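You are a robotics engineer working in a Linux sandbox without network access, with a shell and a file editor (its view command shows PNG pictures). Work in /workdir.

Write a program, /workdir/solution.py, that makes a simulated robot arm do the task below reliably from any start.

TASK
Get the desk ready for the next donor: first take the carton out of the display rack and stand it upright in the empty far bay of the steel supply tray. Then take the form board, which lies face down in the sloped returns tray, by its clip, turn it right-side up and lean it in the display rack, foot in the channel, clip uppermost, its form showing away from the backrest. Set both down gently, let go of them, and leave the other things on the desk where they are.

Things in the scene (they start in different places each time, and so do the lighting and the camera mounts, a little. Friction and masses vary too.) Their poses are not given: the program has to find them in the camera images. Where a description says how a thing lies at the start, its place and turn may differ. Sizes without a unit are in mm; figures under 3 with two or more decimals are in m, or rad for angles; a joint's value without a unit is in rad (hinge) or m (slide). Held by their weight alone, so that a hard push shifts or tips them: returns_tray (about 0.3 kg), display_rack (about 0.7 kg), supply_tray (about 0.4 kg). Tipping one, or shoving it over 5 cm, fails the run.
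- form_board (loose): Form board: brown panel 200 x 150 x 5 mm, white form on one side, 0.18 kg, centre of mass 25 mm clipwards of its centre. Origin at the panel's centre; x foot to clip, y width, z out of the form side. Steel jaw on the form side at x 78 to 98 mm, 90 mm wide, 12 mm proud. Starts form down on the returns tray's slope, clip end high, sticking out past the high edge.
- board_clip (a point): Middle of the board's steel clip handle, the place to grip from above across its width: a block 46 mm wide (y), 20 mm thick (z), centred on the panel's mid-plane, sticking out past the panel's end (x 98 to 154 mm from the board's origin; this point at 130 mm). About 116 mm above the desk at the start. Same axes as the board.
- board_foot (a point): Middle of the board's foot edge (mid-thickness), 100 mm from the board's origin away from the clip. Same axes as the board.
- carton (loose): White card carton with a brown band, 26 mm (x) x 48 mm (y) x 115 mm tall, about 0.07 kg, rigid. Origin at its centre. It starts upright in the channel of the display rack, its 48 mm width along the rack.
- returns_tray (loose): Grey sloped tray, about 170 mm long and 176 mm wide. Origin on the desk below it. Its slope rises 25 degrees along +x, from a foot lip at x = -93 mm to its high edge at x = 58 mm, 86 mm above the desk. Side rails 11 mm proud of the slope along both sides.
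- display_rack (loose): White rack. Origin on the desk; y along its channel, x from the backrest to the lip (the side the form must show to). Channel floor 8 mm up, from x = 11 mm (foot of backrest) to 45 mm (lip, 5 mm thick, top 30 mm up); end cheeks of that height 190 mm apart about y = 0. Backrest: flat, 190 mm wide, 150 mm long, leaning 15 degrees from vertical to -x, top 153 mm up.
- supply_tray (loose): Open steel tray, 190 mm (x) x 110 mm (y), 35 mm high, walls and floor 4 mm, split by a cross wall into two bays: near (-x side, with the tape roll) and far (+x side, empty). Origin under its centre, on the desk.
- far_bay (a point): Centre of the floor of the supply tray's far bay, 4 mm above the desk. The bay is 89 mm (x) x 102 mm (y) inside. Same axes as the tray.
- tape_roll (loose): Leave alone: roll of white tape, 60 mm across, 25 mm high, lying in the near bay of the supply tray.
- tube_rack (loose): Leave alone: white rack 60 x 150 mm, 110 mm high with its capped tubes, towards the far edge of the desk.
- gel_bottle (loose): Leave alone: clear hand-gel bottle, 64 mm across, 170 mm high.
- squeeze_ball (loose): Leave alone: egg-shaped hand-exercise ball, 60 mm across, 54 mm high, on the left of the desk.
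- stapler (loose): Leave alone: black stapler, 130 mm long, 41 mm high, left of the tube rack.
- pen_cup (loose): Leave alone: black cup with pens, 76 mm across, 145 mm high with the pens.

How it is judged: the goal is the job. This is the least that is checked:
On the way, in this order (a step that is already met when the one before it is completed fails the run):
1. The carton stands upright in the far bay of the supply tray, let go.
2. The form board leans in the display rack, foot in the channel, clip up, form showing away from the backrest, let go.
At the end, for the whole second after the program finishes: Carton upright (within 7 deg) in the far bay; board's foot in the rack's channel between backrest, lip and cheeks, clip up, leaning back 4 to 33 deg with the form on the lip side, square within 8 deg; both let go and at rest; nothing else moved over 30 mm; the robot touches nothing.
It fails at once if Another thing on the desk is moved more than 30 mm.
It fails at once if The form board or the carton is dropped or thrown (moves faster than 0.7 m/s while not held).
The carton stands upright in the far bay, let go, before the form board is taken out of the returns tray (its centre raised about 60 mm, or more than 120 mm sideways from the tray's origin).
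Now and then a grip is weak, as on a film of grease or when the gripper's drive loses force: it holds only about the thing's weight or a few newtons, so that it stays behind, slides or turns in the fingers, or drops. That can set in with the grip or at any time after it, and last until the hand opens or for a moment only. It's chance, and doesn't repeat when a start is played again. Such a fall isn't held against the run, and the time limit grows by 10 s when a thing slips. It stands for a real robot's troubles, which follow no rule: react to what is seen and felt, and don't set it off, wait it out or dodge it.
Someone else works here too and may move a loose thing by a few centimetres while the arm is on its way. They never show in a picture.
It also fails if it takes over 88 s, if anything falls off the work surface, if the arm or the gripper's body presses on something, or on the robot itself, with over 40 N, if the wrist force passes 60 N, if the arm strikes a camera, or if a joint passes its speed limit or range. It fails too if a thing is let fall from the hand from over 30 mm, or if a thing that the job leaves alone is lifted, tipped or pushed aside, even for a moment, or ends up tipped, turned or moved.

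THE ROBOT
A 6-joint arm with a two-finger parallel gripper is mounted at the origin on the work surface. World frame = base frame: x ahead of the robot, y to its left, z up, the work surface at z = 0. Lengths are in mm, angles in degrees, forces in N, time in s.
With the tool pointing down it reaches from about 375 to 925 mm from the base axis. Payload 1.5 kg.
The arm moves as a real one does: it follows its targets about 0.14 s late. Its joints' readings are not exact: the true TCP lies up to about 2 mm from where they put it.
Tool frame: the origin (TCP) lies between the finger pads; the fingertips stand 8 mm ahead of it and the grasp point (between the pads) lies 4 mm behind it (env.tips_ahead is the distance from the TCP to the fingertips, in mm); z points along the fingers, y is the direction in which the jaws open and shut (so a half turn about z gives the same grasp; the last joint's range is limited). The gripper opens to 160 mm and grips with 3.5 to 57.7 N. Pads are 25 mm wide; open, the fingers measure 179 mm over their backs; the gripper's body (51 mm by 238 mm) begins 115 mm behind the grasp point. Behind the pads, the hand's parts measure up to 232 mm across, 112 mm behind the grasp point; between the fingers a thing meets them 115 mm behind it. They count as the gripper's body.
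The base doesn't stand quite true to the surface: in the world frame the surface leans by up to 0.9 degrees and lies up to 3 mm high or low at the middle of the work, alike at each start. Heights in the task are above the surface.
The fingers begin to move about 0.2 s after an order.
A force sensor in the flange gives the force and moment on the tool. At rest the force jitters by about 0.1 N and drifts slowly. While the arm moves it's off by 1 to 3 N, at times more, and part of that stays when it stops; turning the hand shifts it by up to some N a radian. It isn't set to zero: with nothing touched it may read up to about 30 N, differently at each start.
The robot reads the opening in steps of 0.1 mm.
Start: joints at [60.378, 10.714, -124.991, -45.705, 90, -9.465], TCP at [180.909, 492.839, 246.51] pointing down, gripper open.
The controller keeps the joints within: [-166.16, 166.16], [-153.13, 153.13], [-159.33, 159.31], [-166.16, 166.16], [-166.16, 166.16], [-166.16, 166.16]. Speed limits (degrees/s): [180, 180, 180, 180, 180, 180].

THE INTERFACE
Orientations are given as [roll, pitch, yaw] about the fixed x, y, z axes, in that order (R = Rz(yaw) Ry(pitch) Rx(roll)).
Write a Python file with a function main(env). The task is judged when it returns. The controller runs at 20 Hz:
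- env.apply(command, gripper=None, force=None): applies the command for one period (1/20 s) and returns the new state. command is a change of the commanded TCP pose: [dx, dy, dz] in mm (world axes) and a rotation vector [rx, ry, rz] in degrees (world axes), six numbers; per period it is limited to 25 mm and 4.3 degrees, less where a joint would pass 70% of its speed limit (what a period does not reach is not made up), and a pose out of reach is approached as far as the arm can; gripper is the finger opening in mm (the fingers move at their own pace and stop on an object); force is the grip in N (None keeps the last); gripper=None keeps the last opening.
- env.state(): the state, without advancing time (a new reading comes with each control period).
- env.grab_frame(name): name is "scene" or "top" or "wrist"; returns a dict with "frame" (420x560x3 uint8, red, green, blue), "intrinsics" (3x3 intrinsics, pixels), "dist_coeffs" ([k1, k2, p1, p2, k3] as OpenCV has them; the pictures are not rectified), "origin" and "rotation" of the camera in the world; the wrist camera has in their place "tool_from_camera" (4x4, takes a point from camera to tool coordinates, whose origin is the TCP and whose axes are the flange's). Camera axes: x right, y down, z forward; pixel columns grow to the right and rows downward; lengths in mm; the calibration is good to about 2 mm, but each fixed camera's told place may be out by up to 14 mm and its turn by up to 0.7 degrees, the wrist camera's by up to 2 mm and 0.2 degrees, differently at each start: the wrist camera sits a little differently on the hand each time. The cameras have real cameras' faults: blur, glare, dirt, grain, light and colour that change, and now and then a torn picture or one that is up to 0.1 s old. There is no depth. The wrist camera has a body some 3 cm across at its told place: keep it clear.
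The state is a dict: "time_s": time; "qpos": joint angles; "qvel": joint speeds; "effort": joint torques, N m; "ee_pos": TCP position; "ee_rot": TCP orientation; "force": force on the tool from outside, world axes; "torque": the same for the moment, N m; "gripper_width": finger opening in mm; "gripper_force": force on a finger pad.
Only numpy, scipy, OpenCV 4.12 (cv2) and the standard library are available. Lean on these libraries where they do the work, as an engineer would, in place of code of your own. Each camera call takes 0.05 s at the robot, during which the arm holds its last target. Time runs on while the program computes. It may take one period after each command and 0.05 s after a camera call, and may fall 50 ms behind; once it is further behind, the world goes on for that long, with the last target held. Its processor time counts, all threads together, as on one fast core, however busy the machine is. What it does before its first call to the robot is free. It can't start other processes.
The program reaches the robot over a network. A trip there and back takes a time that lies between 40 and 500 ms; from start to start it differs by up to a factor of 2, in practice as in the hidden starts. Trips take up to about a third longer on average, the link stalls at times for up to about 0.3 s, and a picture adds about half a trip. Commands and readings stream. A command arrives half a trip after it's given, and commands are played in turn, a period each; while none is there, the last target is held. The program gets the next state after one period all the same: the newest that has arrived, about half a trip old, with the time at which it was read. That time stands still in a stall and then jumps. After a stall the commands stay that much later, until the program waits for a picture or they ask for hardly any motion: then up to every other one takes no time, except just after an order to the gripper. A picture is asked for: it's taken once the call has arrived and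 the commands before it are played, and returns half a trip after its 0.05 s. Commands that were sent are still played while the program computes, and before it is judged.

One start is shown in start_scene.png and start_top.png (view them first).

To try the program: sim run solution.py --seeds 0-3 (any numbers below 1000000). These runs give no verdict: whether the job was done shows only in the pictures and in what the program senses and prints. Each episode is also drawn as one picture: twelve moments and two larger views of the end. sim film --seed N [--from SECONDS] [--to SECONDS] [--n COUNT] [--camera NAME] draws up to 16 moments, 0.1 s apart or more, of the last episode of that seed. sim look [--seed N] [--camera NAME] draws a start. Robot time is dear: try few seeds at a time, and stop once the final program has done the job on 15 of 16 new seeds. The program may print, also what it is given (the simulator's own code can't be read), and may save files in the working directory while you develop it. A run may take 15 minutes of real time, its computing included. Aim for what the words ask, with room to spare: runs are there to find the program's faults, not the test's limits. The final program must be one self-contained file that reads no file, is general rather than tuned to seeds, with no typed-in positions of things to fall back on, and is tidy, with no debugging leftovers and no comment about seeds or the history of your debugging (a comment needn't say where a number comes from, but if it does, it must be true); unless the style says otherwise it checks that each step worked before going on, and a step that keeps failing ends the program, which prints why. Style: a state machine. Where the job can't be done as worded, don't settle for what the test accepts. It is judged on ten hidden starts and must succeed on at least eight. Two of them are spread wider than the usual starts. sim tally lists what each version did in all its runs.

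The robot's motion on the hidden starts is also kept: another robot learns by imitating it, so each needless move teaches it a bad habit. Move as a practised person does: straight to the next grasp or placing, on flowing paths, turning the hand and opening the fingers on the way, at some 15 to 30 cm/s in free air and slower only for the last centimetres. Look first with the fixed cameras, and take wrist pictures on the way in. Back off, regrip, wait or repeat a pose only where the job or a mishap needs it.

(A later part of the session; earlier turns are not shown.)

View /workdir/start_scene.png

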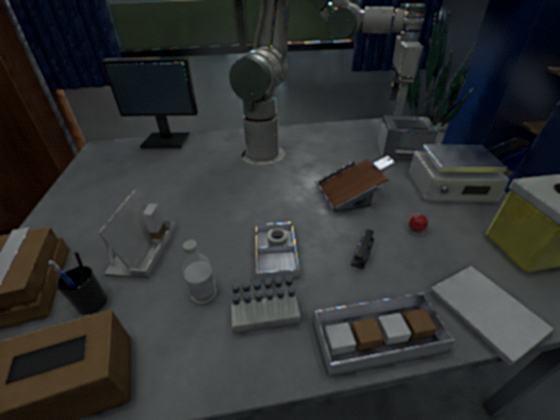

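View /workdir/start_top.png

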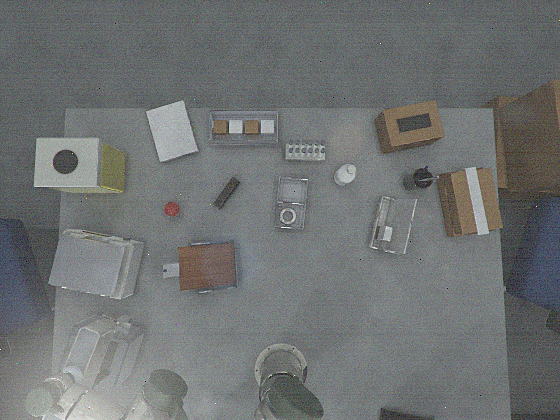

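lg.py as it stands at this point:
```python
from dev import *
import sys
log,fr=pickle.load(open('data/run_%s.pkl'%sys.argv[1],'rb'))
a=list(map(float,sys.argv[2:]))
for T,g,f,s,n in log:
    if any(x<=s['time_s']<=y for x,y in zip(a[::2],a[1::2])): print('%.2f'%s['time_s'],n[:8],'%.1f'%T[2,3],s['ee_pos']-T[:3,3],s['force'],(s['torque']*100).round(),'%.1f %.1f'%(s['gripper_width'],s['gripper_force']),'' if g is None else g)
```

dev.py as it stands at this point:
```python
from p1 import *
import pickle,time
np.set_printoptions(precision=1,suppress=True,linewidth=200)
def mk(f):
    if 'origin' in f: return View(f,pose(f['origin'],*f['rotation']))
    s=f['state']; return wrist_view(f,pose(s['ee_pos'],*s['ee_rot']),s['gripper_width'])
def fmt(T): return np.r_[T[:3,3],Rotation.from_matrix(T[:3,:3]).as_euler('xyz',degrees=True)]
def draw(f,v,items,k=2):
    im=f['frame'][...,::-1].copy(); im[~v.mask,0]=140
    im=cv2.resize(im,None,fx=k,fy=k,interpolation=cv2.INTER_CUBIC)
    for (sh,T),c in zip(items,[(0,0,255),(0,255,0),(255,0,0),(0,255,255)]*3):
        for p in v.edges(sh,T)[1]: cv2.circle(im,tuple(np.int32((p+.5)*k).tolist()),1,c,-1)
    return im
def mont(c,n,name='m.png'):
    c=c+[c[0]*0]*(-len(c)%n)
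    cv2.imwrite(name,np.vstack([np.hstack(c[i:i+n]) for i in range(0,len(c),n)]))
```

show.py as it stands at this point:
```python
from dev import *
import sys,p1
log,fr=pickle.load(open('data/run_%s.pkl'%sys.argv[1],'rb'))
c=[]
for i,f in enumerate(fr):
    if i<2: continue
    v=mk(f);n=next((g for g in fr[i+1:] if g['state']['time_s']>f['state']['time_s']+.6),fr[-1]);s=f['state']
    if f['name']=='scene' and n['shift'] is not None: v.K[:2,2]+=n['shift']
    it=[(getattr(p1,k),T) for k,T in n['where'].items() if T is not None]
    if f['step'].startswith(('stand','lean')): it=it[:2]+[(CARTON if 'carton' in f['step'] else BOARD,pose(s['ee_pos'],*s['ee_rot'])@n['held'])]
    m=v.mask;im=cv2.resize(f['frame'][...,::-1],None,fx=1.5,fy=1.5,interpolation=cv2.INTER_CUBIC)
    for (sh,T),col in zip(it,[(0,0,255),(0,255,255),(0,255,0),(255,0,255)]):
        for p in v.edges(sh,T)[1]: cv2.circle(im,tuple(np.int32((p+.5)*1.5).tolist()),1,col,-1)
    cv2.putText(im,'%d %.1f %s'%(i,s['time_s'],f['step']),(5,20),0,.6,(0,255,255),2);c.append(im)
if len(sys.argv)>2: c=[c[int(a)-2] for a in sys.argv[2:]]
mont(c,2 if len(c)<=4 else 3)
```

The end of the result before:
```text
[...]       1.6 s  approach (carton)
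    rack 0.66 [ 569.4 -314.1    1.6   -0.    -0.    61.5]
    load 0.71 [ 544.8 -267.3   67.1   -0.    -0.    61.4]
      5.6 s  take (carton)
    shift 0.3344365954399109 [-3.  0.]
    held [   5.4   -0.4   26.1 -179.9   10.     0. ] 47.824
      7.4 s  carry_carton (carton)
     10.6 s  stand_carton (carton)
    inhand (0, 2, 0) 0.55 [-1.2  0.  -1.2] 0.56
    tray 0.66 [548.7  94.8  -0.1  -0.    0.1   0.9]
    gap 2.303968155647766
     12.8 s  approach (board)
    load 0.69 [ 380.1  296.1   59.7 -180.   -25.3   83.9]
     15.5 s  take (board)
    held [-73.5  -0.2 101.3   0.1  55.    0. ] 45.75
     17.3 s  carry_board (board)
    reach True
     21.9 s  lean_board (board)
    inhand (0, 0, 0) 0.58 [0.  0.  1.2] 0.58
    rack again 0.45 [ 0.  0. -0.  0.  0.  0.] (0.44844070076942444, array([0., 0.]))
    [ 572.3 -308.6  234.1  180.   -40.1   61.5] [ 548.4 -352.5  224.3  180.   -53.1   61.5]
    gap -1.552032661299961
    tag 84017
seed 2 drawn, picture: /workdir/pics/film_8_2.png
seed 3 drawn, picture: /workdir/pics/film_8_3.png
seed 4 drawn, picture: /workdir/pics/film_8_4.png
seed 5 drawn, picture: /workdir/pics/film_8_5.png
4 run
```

```bash
cd /workdir; python3 lg.py 72551 14.7 17 | cut -c1-110; cat > dips.py <<'E'
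from dev import *
import sys
for t in sys.argv[1:]:
    log,fr=pickle.load(open('data/run_%s.pkl'%t,'rb'))
    print(t,[(round(s['time_s'],2),round(s['gripper_force'],1)) for T,g,f,s,n in log if n.startswith('carry') and s['gripper_force']<(45 if 'board' in n else 18)][:30])
E
python3 dips.py 88215 00318 72551 84017; python3 show.py 72551 4 5 6 7; mv m.png m2.png; python3 show.py 00318
```

View /workdir/m2.png

View /workdir/m.png

```text
14.73 take (bo 111.7 [ 0.4 -0.3  0.8] [-6.   1.6 -0.5] [ 54. -27. -16.] 65.1 0.0 
14.79 take (bo 111.7 [ 0.3 -0.3  0.7] [-6.   1.4 -0.6] [ 54. -27. -15.] 54.8 0.0 
14.82 take (bo 111.7 [ 0.3 -0.3  0.6] [-4.6  0.8 -1.7] [ 40. -68.   9.] 48.4 1.2 
14.89 take (bo 111.7 [ 0.3 -0.3  0.6] [-5.9  1.6  0.4] [ 54. -16. -14.] 45.8 50.0 
14.93 take (bo 111.7 [ 0.3 -0.3  0.6] [-5.9  1.9  0.9] [ 55.  -9. -18.] 45.8 50.0 
14.99 carry_bo 111.9 [ 0.3 -0.3  0.3] [-6.1  2.   1.2] [ 54.  -4. -21.] 45.8 50.0 
15.03 carry_bo 112.5 [ 0.3 -0.4 -0.3] [-5.7  1.2  0. ] [ 49. -19.  -0.] 45.8 50.0 
15.09 carry_bo 113.9 [ 0.2 -0.4 -1.8] [-5.4  0.7  0. ] [ 42. -30.  -1.] 46.0 8.3 
15.13 carry_bo 115.8 [ 0.2 -0.4 -3.8] [-5.2  0.8 -0.3] [ 42. -31.   0.] 46.0 6.2 
15.19 carry_bo 118.7 [ 0.2 -0.4 -6.6] [-5.2  0.7 -0.3] [ 41. -33.   1.] 46.0 5.9 
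15.24 carry_bo 122.6 [  0.1   0.  -10.5] [-4.9  0.5 -1.2] [ 52. -43.   1.] 46.0 5.9 
15.28 carry_bo 127.9 [ -0.3   0.6 -15.6] [-5.5  0.5 -1.5] [ 58. -41.  -3.] 46.0 5.9 
15.33 carry_bo 134.5 [ -0.6   1.5 -20.7] [-5.1  0.5 -3. ] [ 54. -40.  -4.] 46.0 5.9 
15.38 carry_bo 142.5 [  0.1   2.4 -25.9] [-5.2  1.3 -2.2] [ 54. -37.  -9.] 46.0 5.9 
15.44 carry_bo 151.6 [  1.1   3.5 -30.4] [-6.1  2.1 -2.2] [ 62. -35. -17.] 46.0 5.9 
15.48 carry_bo 161.7 [  2.    4.3 -36.1] [-6.6  1.8 -2.6] [ 65. -30. -20.] 46.0 5.9 
15.53 carry_bo 172.5 [  2.8   5.  -40.3] [-6.1  1.  -3.2] [ 64. -29. -18.] 45.9 5.9 
15.58 carry_bo 184.0 [  3.5   5.6 -44.1] [-5.9  1.7 -2.8] [ 61. -26. -17.] 45.4 5.7 
15.64 carry_bo 196.1 [  4.1   6.  -45.6] [-5.5  1.2 -1.6] [ 53. -26. -14.] 25.9 0.0 
15.69 carry_bo 204.5 [  4.3   6.  -43.9] [-7.   1.3 -1.2] [ 49. -21. -13.] 9.5 0.0 
15.73 carry_bo 209.3 [  4.1   5.6 -39.7] [-5.6  0.1 -2.4] [ 46. -20. -12.] 3.9 0.0 
15.78 carry_bo 211.1 [  3.    4.2 -30.1] [-6.3  1.3 -2.1] [ 47. -15. -13.] 1.3 0.0 
15.83 search ( 211.1 [  1.3   0.3 -17.6] [-9.  -0.3 -0.8] [ 17.   6. -12.] 0.5 0.0 
15.88 search ( 211.1 [ 1.1 -1.7 -7.1] [-6.5 -1.7  1.9] [ 16.   1. -11.] 0.5 0.0 
15.93 search ( 211.1 [ 1.1 -1.7 -0.7] [-6.3  0.9  0.5] [ 31.  -0. -14.] 0.5 0.0 
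15.98 search ( 211.1 [ 0.9 -1.5  2. ] [-6.8  0.2 -0. ] [ 27.  -3. -12.] 0.5 0.0 
15.98 search ( 211.1 [ 0.9 -1.5  2. ] [-6.8  0.2 -0. ] [ 27.  -3. -12.] 0.5 0.0 
16.08 search ( 211.1 [-0.7  0.5 -0.2] [-7.   0.8 -2. ] [ 37.  -6. -14.] 0.5 0.0 
16.14 search ( 211.1 [-1.   0.7 -1.1] [-6.6  0.8 -1.8] [ 33.  -6. -13.] 0.5 0.0 
88215 []
00318 []
72551 [(15.09, 8.3), (15.13, 6.2), (15.19, 5.9), (15.24, 5.9), (15.28, 5.9), (15.33, 5.9), (15.38, 5.9), (15.44, 5.9), (15.48, 5.9), (15.53, 5.9), (15.58, 5.7), (15.64, 0.0), (15.69, 0.0), (15.73, 0.0), (15.78, 0.0)]
84017 []
```

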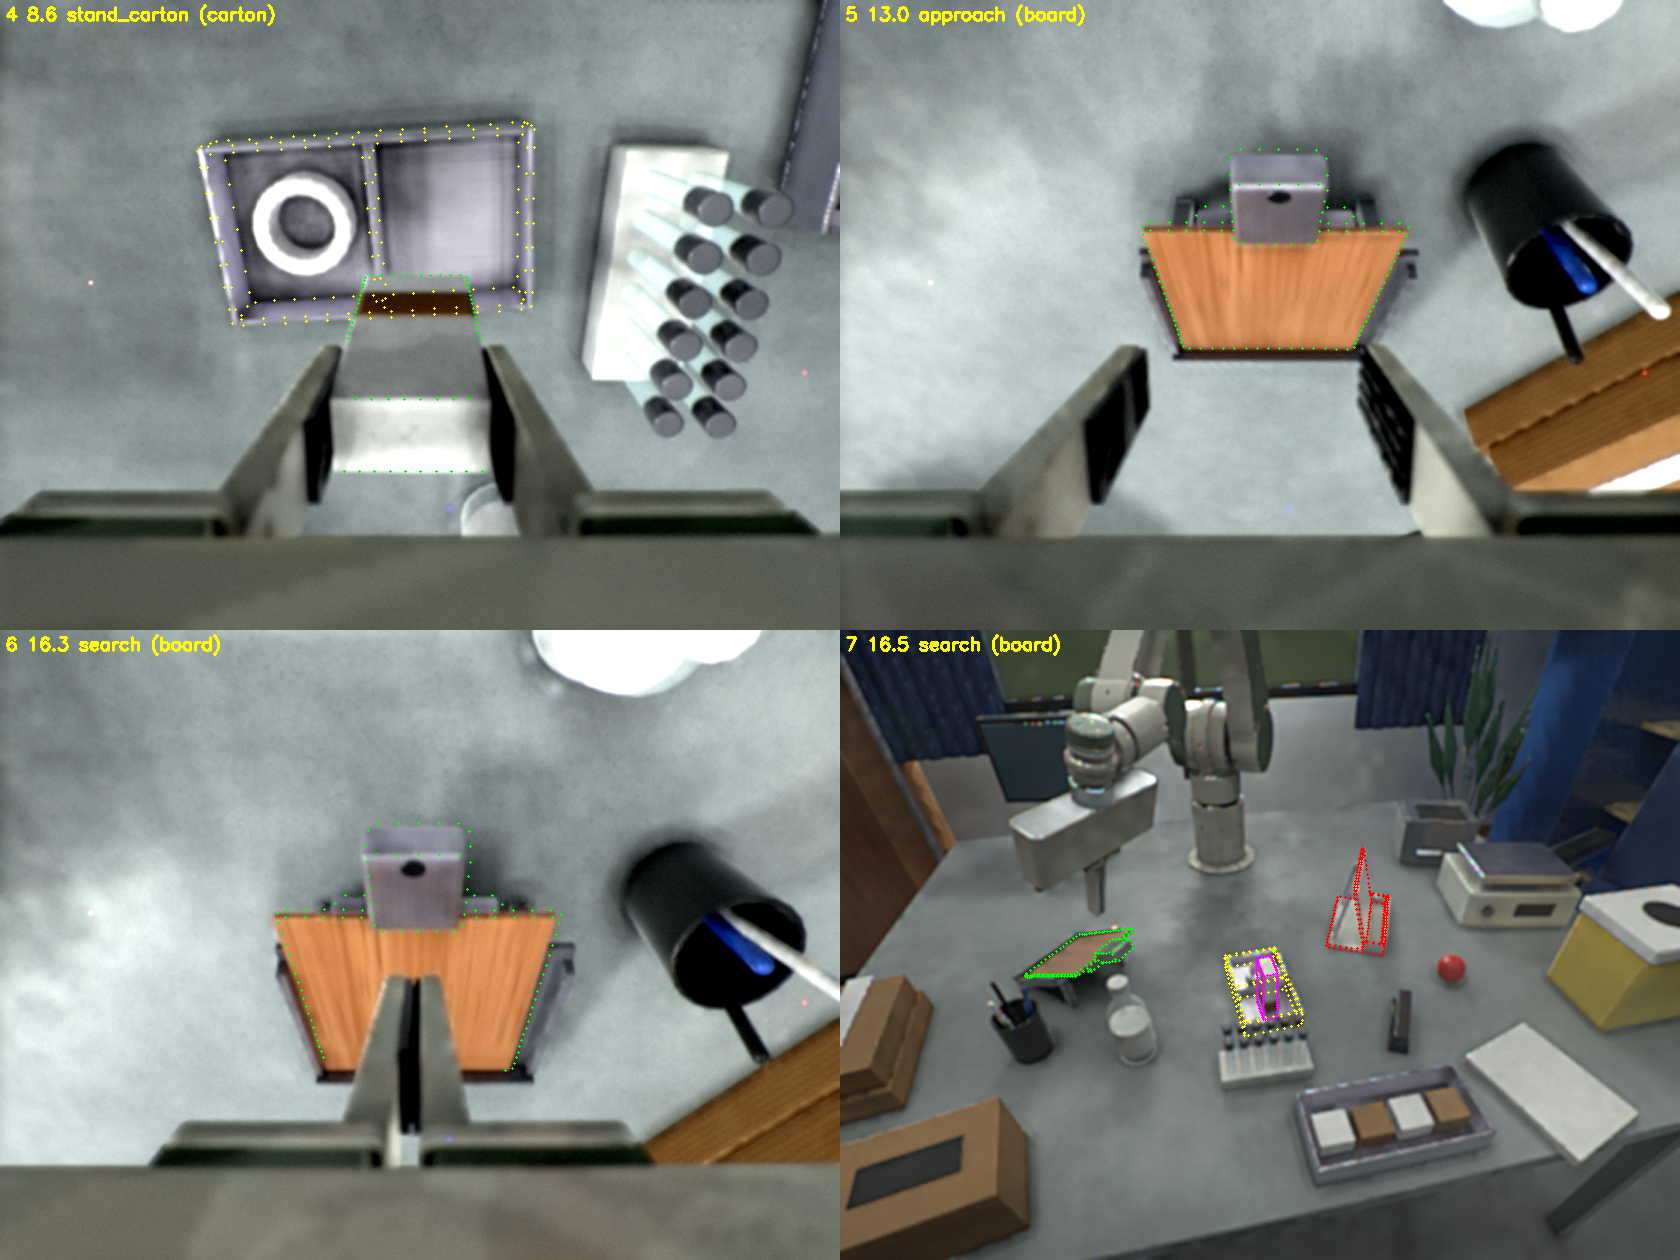

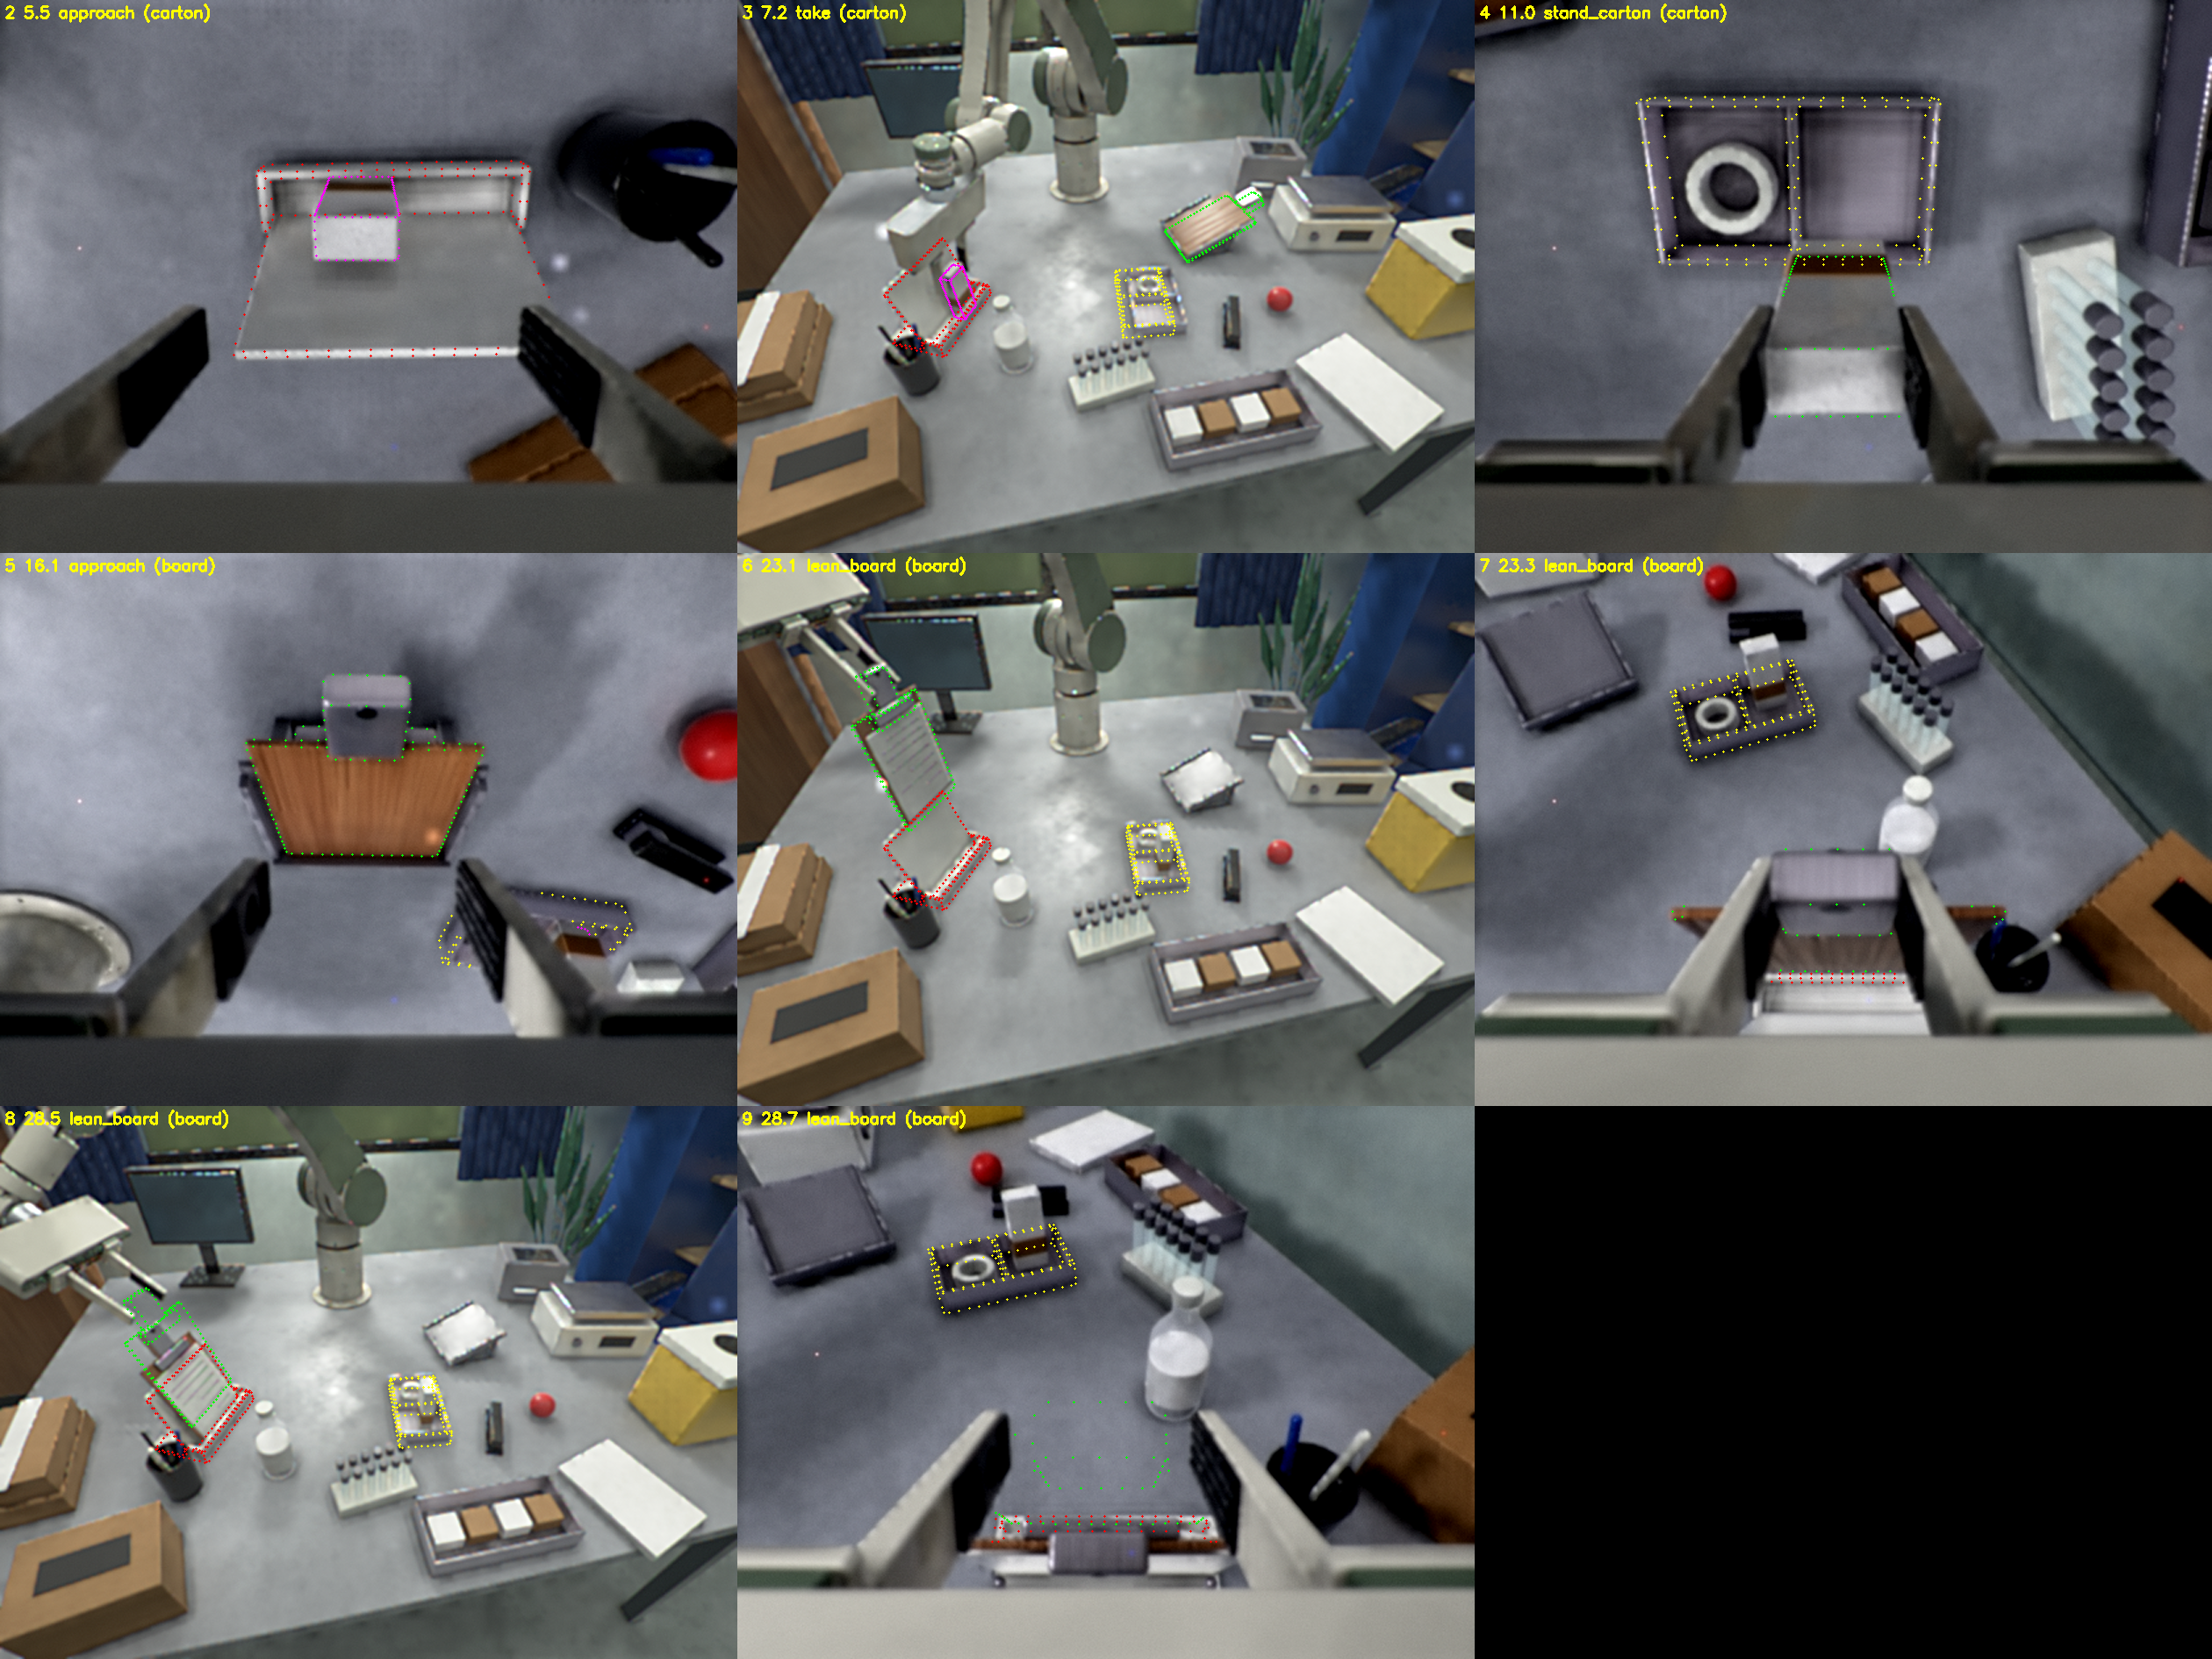

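```bash
cd /workdir; cat > t4.py <<'E'
from dev import *
D=[]
for t in '76134 88215 00318 72551 84017'.split():
    log,fr=pickle.load(open('data/run_%s.pkl'%t,'rb'));v=mk(fr[2]);v.blockers=[(CARTON,fr[3]['where']['CARTON'])];D.append((v,fr[3]['where']['RACK']))
log,fr=pickle.load(open('data/survey.pkl','rb'))
D+=[(mk(fr[i]),pose((531,-378,2),yaw=64)) for i in (7,8,9,10)]
def ev(b=-75,y=100,c=5,th=5,by=100):
    R=Shape([box((b,50),(-by,by),(0,8)),box((45,50),(-y,y),(8,30)),box((c,45),(-y,-95),(8,30)),box((c,45),(95,y),(8,30)),box((-th,0),(-95,95),(0,150),BACKREST)],12,lambda p,n:WHITE)
    Ts=[refine([v],R,T,ON_DESK) for v,T in D];return round(np.mean([v.match(R,T)[0] for (v,_),T in zip(D,Ts)]),3),np.array([T[2,3] for T in Ts])
for k in [{},dict(b=-73),dict(b=-77),dict(y=101,by=101),dict(y=102,by=102),dict(c=0),dict(c=8),dict(th=4),dict(th=6),dict(y=101,by=101,th=4)]: print(k,ev(**k))
E
python3 t4.py
```

```text
{} (np.float64(0.592), array([ 0.1,  4. ,  2.7, -0.7,  1.7,  3.3,  3.3,  1.8,  2.5]))
{'b': -73} (np.float64(0.591), array([ 0.1,  4. ,  2.7, -0.7,  1.7,  3.3,  4.4,  1.8,  4.9]))
{'b': -77} (np.float64(0.588), array([ 0.1,  4. ,  2.7, -0.6,  1.7,  3.3,  1.6,  1.8,  2.7]))
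{'y': 101, 'by': 101} (np.float64(0.595), array([-1.3,  3.4,  1.7, -2.1,  0.8,  1.5,  2.5, -0.2,  1.3]))
{'y': 102, 'by': 102} (np.float64(0.587), array([-0.8,  3.8,  2. , -1.9,  1.2,  1.9,  2.8,  0. ,  2.1]))
{'c': 0} (np.float64(0.588), array([ 0. ,  3.9,  2.7, -0.6,  1.6,  3.3,  3.3,  1.8,  2.5]))
{'c': 8} (np.float64(0.586), array([ 0.1,  4. ,  2.7, -0.7,  1.7,  3.3,  3.3,  1.9,  2.6]))
{'th': 4} (np.float64(0.57), array([-0.6,  4.9,  2.3, -1.3,  2.4,  2.4,  3.3,  1.8,  2.4]))
{'th': 6} (np.float64(0.601), array([-0.5,  3.2,  2.5, -1. ,  0.8,  2.6,  3.2,  1.8,  2.2]))
{'y': 101, 'by': 101, 'th': 4} (np.float64(0.573), array([-1.8,  3.4,  1.5, -2.3, -0.1,  0.9,  2.3, -0.1,  1.2]))
```

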